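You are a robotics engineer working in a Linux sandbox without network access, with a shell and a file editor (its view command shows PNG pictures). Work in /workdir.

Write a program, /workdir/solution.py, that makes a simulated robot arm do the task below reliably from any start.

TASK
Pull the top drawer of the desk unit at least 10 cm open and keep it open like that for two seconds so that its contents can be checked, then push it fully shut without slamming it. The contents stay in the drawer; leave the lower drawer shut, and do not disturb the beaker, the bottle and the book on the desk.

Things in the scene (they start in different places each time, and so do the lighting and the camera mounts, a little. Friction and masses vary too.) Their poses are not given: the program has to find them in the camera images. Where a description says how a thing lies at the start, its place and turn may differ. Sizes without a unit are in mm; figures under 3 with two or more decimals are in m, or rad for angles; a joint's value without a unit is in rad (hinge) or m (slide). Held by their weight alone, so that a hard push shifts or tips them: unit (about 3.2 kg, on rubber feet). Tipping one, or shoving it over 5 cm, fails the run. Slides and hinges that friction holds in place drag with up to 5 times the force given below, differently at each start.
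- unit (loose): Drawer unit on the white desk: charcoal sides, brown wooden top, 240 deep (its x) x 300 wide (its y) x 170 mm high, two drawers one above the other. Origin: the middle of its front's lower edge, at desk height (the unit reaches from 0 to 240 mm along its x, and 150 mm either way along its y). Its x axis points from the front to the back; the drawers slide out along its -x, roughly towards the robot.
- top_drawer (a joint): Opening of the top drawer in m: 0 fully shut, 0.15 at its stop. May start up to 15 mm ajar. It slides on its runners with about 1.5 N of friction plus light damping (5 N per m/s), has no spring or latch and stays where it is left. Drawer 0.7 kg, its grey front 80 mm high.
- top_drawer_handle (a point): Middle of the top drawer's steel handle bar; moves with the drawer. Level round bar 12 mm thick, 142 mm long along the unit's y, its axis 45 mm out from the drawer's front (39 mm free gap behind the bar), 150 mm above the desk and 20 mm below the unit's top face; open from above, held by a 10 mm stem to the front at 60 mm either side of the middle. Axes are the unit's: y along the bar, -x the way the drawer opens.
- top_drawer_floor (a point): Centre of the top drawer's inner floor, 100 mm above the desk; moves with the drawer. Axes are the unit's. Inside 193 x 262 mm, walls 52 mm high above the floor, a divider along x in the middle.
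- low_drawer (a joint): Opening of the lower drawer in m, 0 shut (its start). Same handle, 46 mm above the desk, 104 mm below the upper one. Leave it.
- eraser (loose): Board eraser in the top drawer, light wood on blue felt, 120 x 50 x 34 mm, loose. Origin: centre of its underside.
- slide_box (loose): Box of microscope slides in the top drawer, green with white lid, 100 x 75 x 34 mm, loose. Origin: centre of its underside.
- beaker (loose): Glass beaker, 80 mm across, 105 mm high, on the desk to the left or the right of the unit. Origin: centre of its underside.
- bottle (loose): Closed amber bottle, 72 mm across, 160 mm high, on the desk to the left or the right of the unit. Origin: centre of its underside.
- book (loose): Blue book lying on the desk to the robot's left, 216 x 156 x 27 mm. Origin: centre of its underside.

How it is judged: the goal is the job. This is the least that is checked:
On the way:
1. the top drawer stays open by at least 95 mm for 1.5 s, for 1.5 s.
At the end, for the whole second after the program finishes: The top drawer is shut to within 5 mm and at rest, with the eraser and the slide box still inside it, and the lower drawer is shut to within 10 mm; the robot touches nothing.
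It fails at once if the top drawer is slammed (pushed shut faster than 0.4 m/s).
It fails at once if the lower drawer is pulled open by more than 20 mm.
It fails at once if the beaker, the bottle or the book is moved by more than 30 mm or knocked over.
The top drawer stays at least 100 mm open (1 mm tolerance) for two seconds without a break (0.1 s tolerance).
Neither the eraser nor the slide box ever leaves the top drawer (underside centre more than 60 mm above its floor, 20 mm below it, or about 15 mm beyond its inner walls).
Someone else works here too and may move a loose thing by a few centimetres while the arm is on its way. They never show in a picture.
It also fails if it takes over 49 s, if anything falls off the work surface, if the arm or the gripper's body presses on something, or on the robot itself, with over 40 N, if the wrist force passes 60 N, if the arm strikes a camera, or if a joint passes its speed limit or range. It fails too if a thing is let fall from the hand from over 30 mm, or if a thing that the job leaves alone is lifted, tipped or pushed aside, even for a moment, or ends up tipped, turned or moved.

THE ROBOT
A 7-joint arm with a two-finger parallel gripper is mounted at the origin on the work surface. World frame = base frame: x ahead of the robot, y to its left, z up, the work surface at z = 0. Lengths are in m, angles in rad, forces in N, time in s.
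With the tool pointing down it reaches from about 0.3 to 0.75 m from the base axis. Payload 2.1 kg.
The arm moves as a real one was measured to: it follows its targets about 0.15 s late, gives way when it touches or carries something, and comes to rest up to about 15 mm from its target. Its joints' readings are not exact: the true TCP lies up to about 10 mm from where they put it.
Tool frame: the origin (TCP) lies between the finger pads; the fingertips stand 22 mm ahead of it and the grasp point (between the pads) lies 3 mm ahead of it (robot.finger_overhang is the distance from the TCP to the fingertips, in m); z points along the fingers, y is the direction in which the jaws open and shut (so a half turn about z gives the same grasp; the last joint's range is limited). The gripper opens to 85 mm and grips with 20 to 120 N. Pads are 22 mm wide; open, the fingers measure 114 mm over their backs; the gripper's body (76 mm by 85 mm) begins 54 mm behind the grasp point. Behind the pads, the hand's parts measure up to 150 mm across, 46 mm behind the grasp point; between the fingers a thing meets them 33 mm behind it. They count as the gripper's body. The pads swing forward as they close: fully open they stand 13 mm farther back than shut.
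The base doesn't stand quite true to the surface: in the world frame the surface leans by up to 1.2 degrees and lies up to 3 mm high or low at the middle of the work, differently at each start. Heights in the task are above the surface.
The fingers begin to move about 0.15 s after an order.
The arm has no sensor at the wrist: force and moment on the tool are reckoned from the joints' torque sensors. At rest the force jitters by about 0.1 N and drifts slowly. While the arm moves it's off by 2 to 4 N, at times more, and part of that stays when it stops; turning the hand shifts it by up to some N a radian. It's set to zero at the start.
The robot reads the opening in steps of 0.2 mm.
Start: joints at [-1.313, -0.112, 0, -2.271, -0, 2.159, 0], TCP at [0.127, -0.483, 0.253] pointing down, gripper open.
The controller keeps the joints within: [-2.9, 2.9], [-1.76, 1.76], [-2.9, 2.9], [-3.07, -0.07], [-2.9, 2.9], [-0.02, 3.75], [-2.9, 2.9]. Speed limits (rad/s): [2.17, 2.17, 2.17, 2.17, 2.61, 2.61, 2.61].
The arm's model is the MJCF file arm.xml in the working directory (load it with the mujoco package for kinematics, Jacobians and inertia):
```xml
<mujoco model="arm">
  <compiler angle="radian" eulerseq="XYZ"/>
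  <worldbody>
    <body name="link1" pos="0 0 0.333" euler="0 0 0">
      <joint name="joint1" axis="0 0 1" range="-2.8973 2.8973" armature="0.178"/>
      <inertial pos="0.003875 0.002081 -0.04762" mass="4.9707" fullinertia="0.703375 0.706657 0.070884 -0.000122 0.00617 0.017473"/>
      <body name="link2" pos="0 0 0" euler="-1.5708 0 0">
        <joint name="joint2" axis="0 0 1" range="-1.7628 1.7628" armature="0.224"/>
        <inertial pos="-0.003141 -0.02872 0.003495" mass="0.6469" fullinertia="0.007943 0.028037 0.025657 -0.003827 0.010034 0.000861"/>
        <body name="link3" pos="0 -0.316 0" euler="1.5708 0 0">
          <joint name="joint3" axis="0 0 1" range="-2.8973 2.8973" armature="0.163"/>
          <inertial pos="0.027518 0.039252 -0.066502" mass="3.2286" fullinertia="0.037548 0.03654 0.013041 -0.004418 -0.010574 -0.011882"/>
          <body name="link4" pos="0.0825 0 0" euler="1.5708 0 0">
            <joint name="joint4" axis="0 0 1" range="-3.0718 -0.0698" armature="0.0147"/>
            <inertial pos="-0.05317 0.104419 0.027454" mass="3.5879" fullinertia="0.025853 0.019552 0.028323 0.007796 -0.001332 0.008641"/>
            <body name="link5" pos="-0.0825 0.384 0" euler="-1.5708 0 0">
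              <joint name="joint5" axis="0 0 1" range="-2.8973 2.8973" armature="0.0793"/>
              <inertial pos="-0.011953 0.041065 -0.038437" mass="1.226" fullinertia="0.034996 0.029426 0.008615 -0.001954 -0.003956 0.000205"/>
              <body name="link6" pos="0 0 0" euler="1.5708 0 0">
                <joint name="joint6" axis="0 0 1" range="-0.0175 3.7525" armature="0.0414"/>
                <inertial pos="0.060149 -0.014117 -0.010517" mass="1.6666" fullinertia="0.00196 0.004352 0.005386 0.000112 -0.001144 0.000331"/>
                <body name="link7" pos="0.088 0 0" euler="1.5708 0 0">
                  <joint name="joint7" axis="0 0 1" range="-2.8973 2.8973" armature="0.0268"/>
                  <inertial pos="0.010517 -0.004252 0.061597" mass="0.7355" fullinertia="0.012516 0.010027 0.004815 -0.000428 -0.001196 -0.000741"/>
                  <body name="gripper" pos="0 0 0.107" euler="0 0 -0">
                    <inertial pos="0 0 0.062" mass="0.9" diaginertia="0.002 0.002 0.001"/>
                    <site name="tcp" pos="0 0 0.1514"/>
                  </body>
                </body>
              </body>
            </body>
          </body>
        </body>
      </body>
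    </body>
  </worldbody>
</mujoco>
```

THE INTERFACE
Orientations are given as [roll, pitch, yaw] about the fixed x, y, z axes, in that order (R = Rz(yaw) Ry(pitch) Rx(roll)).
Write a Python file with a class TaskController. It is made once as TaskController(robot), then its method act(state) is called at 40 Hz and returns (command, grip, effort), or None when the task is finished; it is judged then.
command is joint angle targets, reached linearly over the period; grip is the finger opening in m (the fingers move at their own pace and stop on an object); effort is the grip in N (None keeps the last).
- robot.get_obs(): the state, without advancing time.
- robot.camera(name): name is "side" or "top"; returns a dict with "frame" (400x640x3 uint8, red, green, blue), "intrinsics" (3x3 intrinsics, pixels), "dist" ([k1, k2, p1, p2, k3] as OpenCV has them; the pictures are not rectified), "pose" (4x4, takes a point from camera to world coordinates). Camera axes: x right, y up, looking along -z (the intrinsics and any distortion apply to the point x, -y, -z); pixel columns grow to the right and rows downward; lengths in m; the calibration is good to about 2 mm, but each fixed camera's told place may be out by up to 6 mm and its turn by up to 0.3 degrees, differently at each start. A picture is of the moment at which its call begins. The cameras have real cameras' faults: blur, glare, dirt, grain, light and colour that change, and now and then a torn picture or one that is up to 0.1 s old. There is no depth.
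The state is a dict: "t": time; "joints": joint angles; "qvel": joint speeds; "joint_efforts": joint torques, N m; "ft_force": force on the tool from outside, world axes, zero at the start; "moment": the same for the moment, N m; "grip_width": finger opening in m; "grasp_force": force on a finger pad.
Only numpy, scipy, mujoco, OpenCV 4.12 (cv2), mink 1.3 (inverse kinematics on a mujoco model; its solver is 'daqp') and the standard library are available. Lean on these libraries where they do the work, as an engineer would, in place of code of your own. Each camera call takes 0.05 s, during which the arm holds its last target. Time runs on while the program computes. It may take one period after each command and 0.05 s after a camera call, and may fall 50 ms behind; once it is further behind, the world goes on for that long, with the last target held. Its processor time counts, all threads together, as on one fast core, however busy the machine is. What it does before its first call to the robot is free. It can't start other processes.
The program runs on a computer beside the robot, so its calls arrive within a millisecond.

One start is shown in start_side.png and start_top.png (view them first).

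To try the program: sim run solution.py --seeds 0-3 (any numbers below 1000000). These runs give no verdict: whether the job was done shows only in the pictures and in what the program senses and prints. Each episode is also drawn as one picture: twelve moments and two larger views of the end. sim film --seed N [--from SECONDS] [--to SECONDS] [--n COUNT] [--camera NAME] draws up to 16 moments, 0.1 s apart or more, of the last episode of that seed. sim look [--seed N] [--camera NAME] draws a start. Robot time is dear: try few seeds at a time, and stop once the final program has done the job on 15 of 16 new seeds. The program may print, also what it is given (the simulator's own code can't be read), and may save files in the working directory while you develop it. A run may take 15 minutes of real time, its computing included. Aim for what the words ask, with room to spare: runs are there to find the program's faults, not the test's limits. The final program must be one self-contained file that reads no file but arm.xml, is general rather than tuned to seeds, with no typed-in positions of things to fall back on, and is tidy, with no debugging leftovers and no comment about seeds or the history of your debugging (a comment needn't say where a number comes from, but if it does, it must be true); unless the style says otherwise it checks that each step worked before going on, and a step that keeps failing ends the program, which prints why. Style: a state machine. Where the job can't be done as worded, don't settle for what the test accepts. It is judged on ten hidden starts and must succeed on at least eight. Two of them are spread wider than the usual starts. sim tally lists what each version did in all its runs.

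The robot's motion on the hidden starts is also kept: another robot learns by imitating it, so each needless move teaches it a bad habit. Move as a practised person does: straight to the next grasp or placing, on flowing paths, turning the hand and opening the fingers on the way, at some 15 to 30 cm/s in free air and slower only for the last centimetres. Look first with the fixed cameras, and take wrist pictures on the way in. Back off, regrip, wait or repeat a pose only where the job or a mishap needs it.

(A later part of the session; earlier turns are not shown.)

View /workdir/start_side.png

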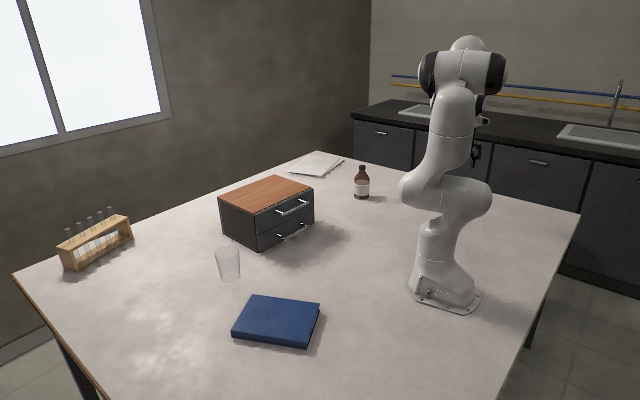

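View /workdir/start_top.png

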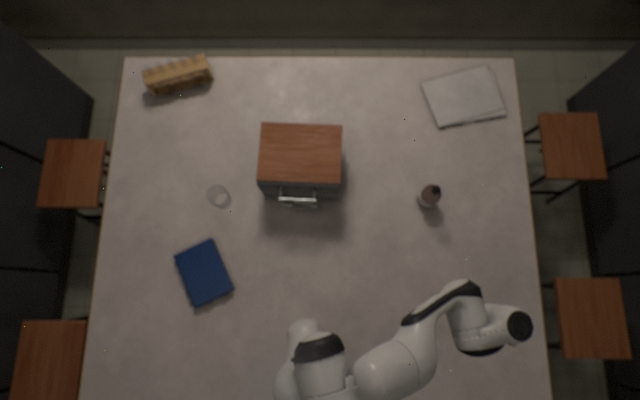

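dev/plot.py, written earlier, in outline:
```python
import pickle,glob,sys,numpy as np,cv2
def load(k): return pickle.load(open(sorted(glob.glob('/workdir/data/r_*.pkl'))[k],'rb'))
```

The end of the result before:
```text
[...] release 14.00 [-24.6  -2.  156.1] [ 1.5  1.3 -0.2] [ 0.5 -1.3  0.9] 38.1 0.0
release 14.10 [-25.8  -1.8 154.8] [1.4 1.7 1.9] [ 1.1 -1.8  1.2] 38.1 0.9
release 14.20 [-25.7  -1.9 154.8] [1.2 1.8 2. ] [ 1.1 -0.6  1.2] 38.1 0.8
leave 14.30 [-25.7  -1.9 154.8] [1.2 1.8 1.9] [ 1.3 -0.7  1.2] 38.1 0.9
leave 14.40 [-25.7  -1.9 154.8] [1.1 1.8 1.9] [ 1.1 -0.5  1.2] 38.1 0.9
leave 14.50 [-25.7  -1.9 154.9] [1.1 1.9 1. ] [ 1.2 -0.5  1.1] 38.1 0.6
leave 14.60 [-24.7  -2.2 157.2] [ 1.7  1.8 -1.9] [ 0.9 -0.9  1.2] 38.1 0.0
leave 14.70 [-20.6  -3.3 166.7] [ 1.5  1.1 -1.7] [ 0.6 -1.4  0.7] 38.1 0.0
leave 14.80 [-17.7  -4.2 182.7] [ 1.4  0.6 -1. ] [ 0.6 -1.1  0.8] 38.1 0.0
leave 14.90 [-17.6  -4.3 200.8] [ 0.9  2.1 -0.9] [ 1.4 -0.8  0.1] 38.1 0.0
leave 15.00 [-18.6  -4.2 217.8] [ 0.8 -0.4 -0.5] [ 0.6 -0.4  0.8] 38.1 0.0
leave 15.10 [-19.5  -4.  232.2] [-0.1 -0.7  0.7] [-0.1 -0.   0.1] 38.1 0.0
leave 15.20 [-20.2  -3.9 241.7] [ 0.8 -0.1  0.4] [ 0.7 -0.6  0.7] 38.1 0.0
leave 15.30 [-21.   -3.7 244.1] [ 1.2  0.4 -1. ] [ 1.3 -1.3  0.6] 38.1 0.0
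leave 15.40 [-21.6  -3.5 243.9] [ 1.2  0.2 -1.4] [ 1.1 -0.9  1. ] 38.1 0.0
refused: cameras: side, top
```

```bash
cd /workdir; cat > dev/probe.py <<'E'

_T0 = TaskController
class TaskController(_T0):
    def look(self):
        self.scene = survey(self.picture("top"), self.picture("side"))
        self.R=rotation(self.scene.values[3:6]); self.gen=self.script(); return self.run
    def run(self):
        return next(self.gen, "done")
    def loc(self): return ((self.pose[:3]-self.scene.values[:3])@self.R*1e3).round(1)
    def go(self,p,v=.25,wait=.3,turn=0):
        self.motion.add(self.scene.world(np.array(p))-self.motion.goal[:3],v,.3,turn=turn)
        while self.motion.remaining>-wait: yield
    def touch(self,d,tag,v=.025,L=.07):
        self.motion.add(d*L,v,.2); f0=self.obs['ft_force'].copy()
        while self.motion.remaining>0 and (self.obs['ft_force']-f0)@d>-6: yield
        print(tag,self.loc(),((self.obs['ft_force']-f0)@self.R).round(1),self.obs['grip_width'])
        self.motion=Motion(self.motion.pose())
    def script(self):
        self.grip=0.0
        yield from self.go([.04,0,.25],wait=0,turn=self.scene.yaw-self.pose[3])
        self.trim_gain=2.
        yield from self.go([.04,0,.21])
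        self.trim_gain=np.array([2,2,0,2.])
        yield from self.touch(-UP,'top')
        yield from self.go([.04,0,.22],wait=0)
        yield from self.go([-.035,.11,.22],wait=0)
        yield from self.go([-.035,.11,.175]); self.trim_gain=np.array([0,2,2,2.])
        yield from self.touch(self.scene.inward,'front')
        self.grip=.03
        for z in (.18,.172,.164,.158,.152,.146):
            self.trim_gain=2.
            yield from self.go([-.062,.11,z],wait=.4); self.trim_gain=np.array([0,2,2,2.])
            yield from self.touch(self.scene.inward,'front w30')
        yield from self.go([-.06,.11,.15],wait=0)
E
cat dev/vis.py dev/ctl.py dev/probe.py dev/wrap.py > dev/run.py; sim run dev/run.py --seeds 0
cat > dev/ident.py <<'E'
import sys;sys.path.insert(0,'dev')
from plot import *
import mujoco
from scipy.signal import savgol_filter as sg
from scipy.optimize import least_squares
np.set_printoptions(precision=3,suppress=True,linewidth=200)
m=mujoco.MjModel.from_xml_path('arm.xml');d=mujoco.MjData(m)
for k in map(int,sys.argv[1:]):
  L=load(k)['log'][:-1];g=lambda n:np.array([l[n] for l in L]);t=g('t');q=g('joints');c=g('cmd');v=g('qvel')
  a=sg(v,7,2,deriv=1,delta=.025,axis=0);ok=(t>.2)&((t<5.3)|(t>14.5)&(t<15.4 and 0 if False else t<0))
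  J=[];Ma=[]
  for i in range(len(t)):
    d.qpos[:]=q[i];d.qvel[:]=v[i];mujoco.mj_forward(m,d);jp=np.zeros((3,7));jr=jp.copy();mujoco.mj_jacSite(m,d,jp,jr,0);J.append(np.r_[jp,jr]);r=np.zeros(7);mujoco.mj_mulM(m,d,r,a[i]);Ma.append(r)
  J=np.array(J);Ma=np.array(Ma)
  for tau in (.025,.05,.075):
    e=np.array([np.interp(t-tau,t,x) for x in c.T]).T-q
    print('tau',tau)
    for j in (0,1,3,5,6):
        mv=ok&(abs(v[:,j])>.01);A=np.c_[v[:,j],np.sign(v[:,j]),np.ones(len(t)),a[:,j]][mv];x=np.linalg.lstsq(A,e[mv,j],rcond=None)[0];print(j,x*1e3,'rms %.1f'%(np.std(A@x-e[mv,j])*1e3))
  sel=t<5.5
  e=np.array([np.interp(t-.05,t,x) for x in c.T]).T-q
  cv2.imwrite('pics/p.png',np.vstack([panel(t[sel],np.c_[e[:,j]*1e3,v[:,j]*100][sel],'j%d err mrad, v*100'%j,[],H=170) for j in range(7)]))
E
python dev/ident.py 0 1
```

View /workdir/pics/p.png

```text
seed 0: ran (25.87 s)
  peaks (forces smoothed over 0.04 s; joint_speed as a share of its limit): {'wrist_N': 13.16, 'joint_speed': 0.35}
  printed:
    top [ 39.3  -0.4 202.9] [-3.4 -1.8  9.3] -0.0
    front [-17.5 110.4 174.7] [-6.5  0.6  4.2] -0.0
    front w30 [-26.2 108.2 179.7] [-6.6  0.5  2.8] 0.030015
    front w30 [-26.5 108.1 171.7] [-8.6  0.3  5.9] 0.030015
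    front w30 [-26.9 108.  164.4] [-6.1 -0.8  1.8] 0.030015
    front w30 [-38.6 107.7 158.1] [-7.  -0.1  4.4] 0.030015
    front w30 [-45.2 107.  153.4] [-9.9 -2.3  7.3] 0.030015
    front w30 [-46.8 108.3 150. ] [-8.1 -2.   4.1] 0.030015
    end t=24.57
seed 0 drawn, picture: /workdir/pics/film_19_0.png
1 run
tau 0.025
0 [149.175   8.083   8.083   5.831] rms 1.2
1 [187.697  16.104 -12.24   19.906] rms 6.8
3 [207.612   8.71   -2.072  15.383] rms 5.8
5 [267.799   1.495   1.495  22.945] rms 4.5
6 [162.244   9.119   9.119  10.989] rms 1.8
tau 0.05
0 [124.989   7.889   7.889   2.378] rms 1.2
1 [168.093  15.272 -12.572  16.262] rms 6.0
3 [186.737   7.913  -2.404  10.78 ] rms 5.4
5 [242.934   1.875   1.875  20.433] rms 4.0
6 [137.875   8.994   8.994   7.454] rms 1.4
tau 0.075
0 [100.573   7.73    7.73   -0.529] rms 1.3
1 [147.983  14.416 -12.825  12.935] rms 5.3
3 [164.886   7.248  -2.655   6.598] rms 5.2
5 [218.496   2.17    2.17   18.053] rms 3.5
6 [113.33    8.894   8.894   4.416] rms 1.1
tau 0.025
0 [149.29    8.068   8.068   5.857] rms 1.3
1 [185.972  16.306 -12.344  20.228] rms 6.7
3 [202.307   9.768  -2.715  16.568] rms 5.9
5 [257.883   1.028   1.028  20.553] rms 6.4
6 [151.037   8.359   8.359  11.215] rms 1.8
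tau 0.05
0 [125.188   7.852   7.852   2.405] rms 1.3
1 [166.984  15.333 -12.693  16.589] rms 5.8
3 [181.871   8.978  -3.069  12.149] rms 5.4
5 [235.245   1.321   1.321  17.815] rms 6.0
6 [126.77    8.255   8.255   8.003] rms 1.5
tau 0.075
0 [100.841   7.674   7.674  -0.503] rms 1.4
1 [147.507  14.322 -12.972  13.262] rms 5.2
3 [160.43    8.315  -3.349   8.115] rms 5.1
5 [213.022   1.495   1.495  15.173] rms 5.8
6 [102.375   8.156   8.156   5.261] rms 1.3
```

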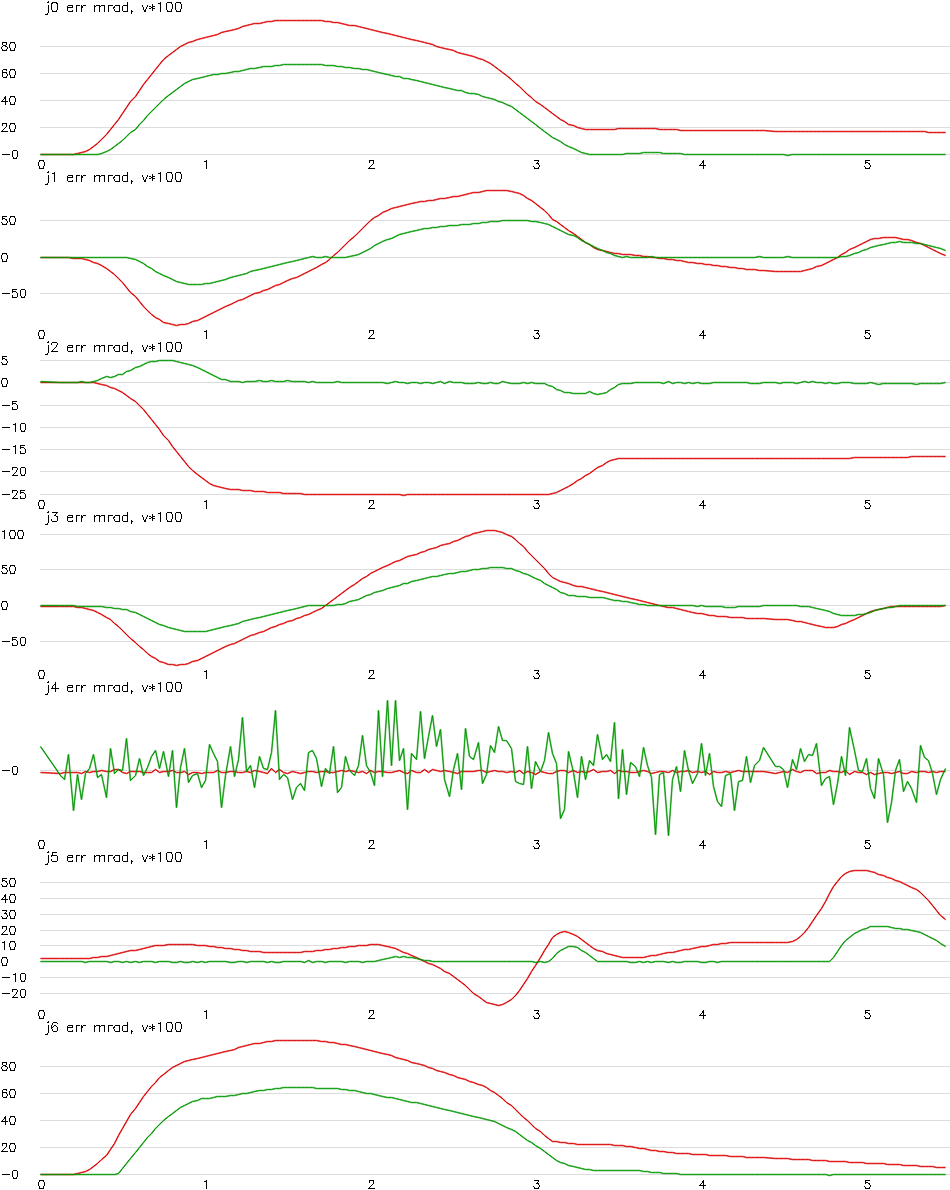

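```bash
cd /workdir; cat > dev/ident2.py <<'E'
import sys;sys.path.insert(0,'dev')
from plot import *
import mujoco
from scipy.signal import savgol_filter as sg
np.set_printoptions(precision=2,suppress=True,linewidth=200)
m=mujoco.MjModel.from_xml_path('arm.xml');d=mujoco.MjData(m)
Kq=np.array([40,30,50,25,35,25,10.]);Dq=np.array([4,6,5,5,3,2,1.])
for k in map(int,sys.argv[1:]):
  L=load(k)['log'][:-1];g=lambda n:np.array([l[n] for l in L]);t=g('t');q=g('joints');c=g('cmd');v=g('qvel');F=g('ft_force')
  a=sg(v,5,2,deriv=1,delta=.025,axis=0);ok=(t>.2)&(np.linalg.norm(F,axis=1)<4.5)&(g('grasp_force')<.1)
  for back in (.1514,):
   J=[];Ma=[]
   for i in range(len(t)):
    d.qpos[:]=q[i];d.qvel[:]=v[i];mujoco.mj_forward(m,d);jp=np.zeros((3,7));jr=jp.copy();mujoco.mj_jac(m,d,jp,jr,d.site(0).xpos-back*d.site(0).xmat[2::3],m.nbody-1);J.append(np.r_[jp,jr]);r=np.zeros(7);mujoco.mj_mulM(m,d,r,a[i]);Ma.append(r)
   J=np.array(J);Ma=np.array(Ma)
   for kx in (400,750):
    for tau in (.025,.04,.055):
     e=np.array([np.interp(t-tau,t,x) for x in c.T]).T-q
     T=Kq*e-Dq*v+np.einsum('nij,i,nik,nk->nj',J,np.r_[[kx]*3,[15]*3],J,e)-np.einsum('nij,i,nik,nk->nj',J,np.r_[[37]*3,[2]*3],J,v)-Ma
     o=[]
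     for j in (0,1,3,5,6):
        mv=ok&(abs(v[:,j])>.02);A=np.c_[v[:,j],np.sign(v[:,j]),np.ones(len(t))][mv];x=np.linalg.lstsq(A,T[mv,j],rcond=None)[0];o+=[x,'%.2f |'%np.std(A@x-T[mv,j])]
     print(back,kx,tau,*o)
E
python dev/ident2.py 0 1 2
```

```text
0.1514 400 0.025 [3.82 0.47 0.47] 0.14 | [ 1.03  1.09 -1.01] 0.34 | [1.69 0.49 0.46] 0.34 | [1.71 0.84 0.28] 0.23 | [1.06 0.22 0.22] 0.10 |
0.1514 400 0.04 [2.41 0.38 0.38] 0.22 | [ 0.64  0.94 -1.01] 0.37 | [1.31 0.36 0.43] 0.27 | [1.67 0.82 0.27] 0.24 | [0.87 0.21 0.21] 0.08 |
0.1514 400 0.055 [1.  0.3 0.3] 0.35 | [ 0.24  0.79 -1.  ] 0.46 | [0.93 0.24 0.4 ] 0.29 | [1.62 0.8  0.27] 0.25 | [0.67 0.21 0.21] 0.06 |
0.1514 750 0.025 [10.94  1.16  1.16] 0.81 | [ 2.3   2.69 -1.67] 1.58 | [2.71 1.76 0.96] 1.17 | [-0.78  1.05  0.37] 0.17 | [1.06 0.22 0.22] 0.10 |
0.1514 750 0.04 [8.75 1.   1.  ] 0.58 | [ 1.86  2.42 -1.66] 1.28 | [2.29 1.53 0.91] 0.90 | [-0.59  1.01  0.36] 0.14 | [0.87 0.21 0.21] 0.08 |
0.1514 750 0.055 [6.56 0.84 0.84] 0.39 | [ 1.43  2.15 -1.64] 0.97 | [1.87 1.3  0.86] 0.63 | [-0.39  0.97  0.35] 0.13 | [0.67 0.21 0.21] 0.06 |
0.1514 400 0.025 [4.37 0.43 0.43] 0.22 | [ 0.69  1.19 -1.  ] 0.30 | [1.77 0.42 0.37] 0.43 | [2.24 0.69 0.16] 0.21 | [0.76 0.2  0.2 ] 0.05 |
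0.1514 400 0.04 [2.82 0.36 0.36] 0.24 | [ 0.18  1.06 -0.98] 0.34 | [1.39 0.31 0.36] 0.33 | [2.22 0.66 0.15] 0.20 | [0.63 0.2  0.2 ] 0.04 |
0.1514 400 0.055 [1.26 0.29 0.29] 0.34 | [-0.34  0.93 -0.95] 0.46 | [1.   0.2  0.35] 0.32 | [2.19 0.64 0.15] 0.20 | [0.5 0.2 0.2] 0.03 |
0.1514 750 0.025 [11.91  1.    1.  ] 0.90 | [ 3.03  2.62 -1.86] 1.59 | [2.76 1.65 0.76] 1.32 | [-0.57  0.99  0.3 ] 0.16 | [0.76 0.2  0.2 ] 0.05 |
0.1514 750 0.04 [9.52 0.87 0.87] 0.65 | [ 2.39  2.39 -1.8 ] 1.26 | [2.34 1.44 0.74] 1.02 | [-0.37  0.95  0.28] 0.12 | [0.63 0.2  0.2 ] 0.04 |
0.1514 750 0.055 [7.11 0.74 0.74] 0.44 | [ 1.75  2.15 -1.74] 0.93 | [1.9  1.23 0.73] 0.72 | [-0.16  0.91  0.27] 0.08 | [0.5 0.2 0.2] 0.03 |
0.1514 400 0.025 [4.35 0.6  0.04] 0.44 | [ 0.78  1.27 -1.13] 0.47 | [1.4  0.52 0.6 ] 0.37 | [2.24 0.96 0.15] 0.27 | [1.09 0.39 0.01] 0.09 |
0.1514 400 0.04 [2.55 0.57 0.03] 0.37 | [ 0.42  1.24 -1.15] 0.47 | [0.78 0.5  0.59] 0.31 | [2.2  0.97 0.14] 0.28 | [0.89 0.38 0.01] 0.07 |
0.1514 400 0.055 [0.76 0.53 0.02] 0.38 | [ 0.05  1.21 -1.18] 0.50 | [0.14 0.48 0.58] 0.28 | [2.15 0.99 0.12] 0.29 | [0.68 0.38 0.01] 0.05 |
0.1514 750 0.025 [13.62  1.36  0.2 ] 1.22 | [ 1.8   1.99 -1.59] 0.79 | [4.72 0.88 0.88] 0.77 | [0.27 0.67 0.49] 0.19 | [1.09 0.39 0.01] 0.09 |
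0.1514 750 0.04 [10.7   1.29  0.18] 0.93 | [ 1.45  1.93 -1.62] 0.63 | [3.81 0.86 0.87] 0.60 | [0.35 0.7  0.45] 0.16 | [0.89 0.38 0.01] 0.07 |
0.1514 750 0.055 [7.79 1.22 0.15] 0.65 | [ 1.1   1.87 -1.65] 0.48 | [2.9  0.82 0.86] 0.43 | [0.44 0.72 0.42] 0.14 | [0.68 0.38 0.01] 0.05 |
```

```bash
cd /workdir; cat > dev/ident2.py <<'E'
import sys;sys.path.insert(0,'dev')
from plot import *
import mujoco
from scipy.signal import savgol_filter as sg
from scipy.optimize import least_squares
np.set_printoptions(precision=3,suppress=True,linewidth=200)
m=mujoco.MjModel.from_xml_path('arm.xml');d=mujoco.MjData(m)
Kq=np.array([40,30,50,25,35,25,10.]);Dq=np.array([4,6,5,5,3,2,1.])
for back in (0,.1514):
  D=[]
  for k in map(int,sys.argv[1:]):
   L=load(k)['log'][:-1];g=lambda n:np.array([l[n] for l in L]);t=g('t');q=g('joints');c=g('cmd');v=g('qvel');F=g('ft_force')
   a=sg(v,5,2,deriv=1,delta=.025,axis=0);ok=(t>.2)&(np.linalg.norm(F,axis=1)<4.5)&(g('grasp_force')<.1)
   J=[];Ma=[]
   for i in range(len(t)):
    d.qpos[:]=q[i];d.qvel[:]=v[i];mujoco.mj_forward(m,d);jp=np.zeros((3,7));jr=jp.copy();mujoco.mj_jac(m,d,jp,jr,d.site(0).xpos-back*d.site(0).xmat[2::3],m.nbody-1);J.append(np.r_[jp,jr]);r=np.zeros(7);mujoco.mj_mulM(m,d,r,a[i]);Ma.append(r)
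   D.append((t,q,c,v,ok,np.array(J),np.array(Ma)))
  def f(p,show=False):
    kx,kr,dx,dr,tau,kq=p;T=[];V=[];O=[]
    for t,q,c,v,ok,J,Ma in D:
     e=np.array([np.interp(t-tau,t,x) for x in c.T]).T-q
     T.append(kq*Kq*e-Dq*v+np.einsum('nij,i,nik,nk->nj',J,np.r_[[kx]*3,[kr]*3],J,e)-np.einsum('nij,i,nik,nk->nj',J,np.r_[[dx]*3,[dr]*3],J,v)-Ma);V.append(v);O.append(ok)
    T,v,ok=map(np.concatenate,(T,V,O));r=[]
    for j in range(7):
        mv=ok&(abs(v[:,j])>.02)
        if mv.sum()<5: continue
        A=np.c_[v[:,j],np.sign(v[:,j]),np.ones(len(v))][mv];x=np.linalg.lstsq(A,T[mv,j],rcond=None)[0];r.append(A@x-T[mv,j])
        if show: print(j,x,r[-1].std(),mv.sum(),(v[mv,j]>0).mean())
    return np.concatenate(r)
  r=least_squares(lambda p:f(np.r_[p,1]),[400,15,37,2,.04],x_scale=[100,5,10,1,.01],loss='soft_l1',f_scale=.1);print(back,r.x,r.cost);f(np.r_[r.x,1],True)
E
python dev/ident2.py 0 1 2
```

```text
0 [407.092  -3.799  32.601  -0.618   0.059] 63.77591156599857
0 [2.604 0.681 0.066] 0.38036071208395883 538 0.8159851301115242
1 [-2.026  0.907 -0.939] 0.43217740589415915 782 0.6368286445012787
2 [-10.817   0.506  -0.392] 0.19638524261487467 114 0.6228070175438597
3 [1.559 0.638 0.579] 0.48927374104657634 940 0.6191489361702127
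5 [1.94  0.65  0.311] 0.2796403733150941 300 0.7033333333333334
6 [ 0.25   0.101 -0.013] 0.047796585242941114 579 0.8808290155440415
0.1514 [705.55    9.765  38.019   1.231   0.086] 22.379575299762745
0 [1.315 0.965 0.043] 0.24556873140091856 538 0.8159851301115242
1 [-0.176  1.589 -1.531] 0.2608541168798711 782 0.6368286445012787
2 [-6.147  0.706 -0.236] 0.21792453985122381 114 0.6228070175438597
3 [0.86  0.733 0.706] 0.1393521241857917 940 0.6191489361702127
5 [0.399 0.732 0.272] 0.11303387423691466 300 0.7033333333333334
6 [0.193 0.297 0.002] 0.022086025058028456 579 0.8808290155440415
```

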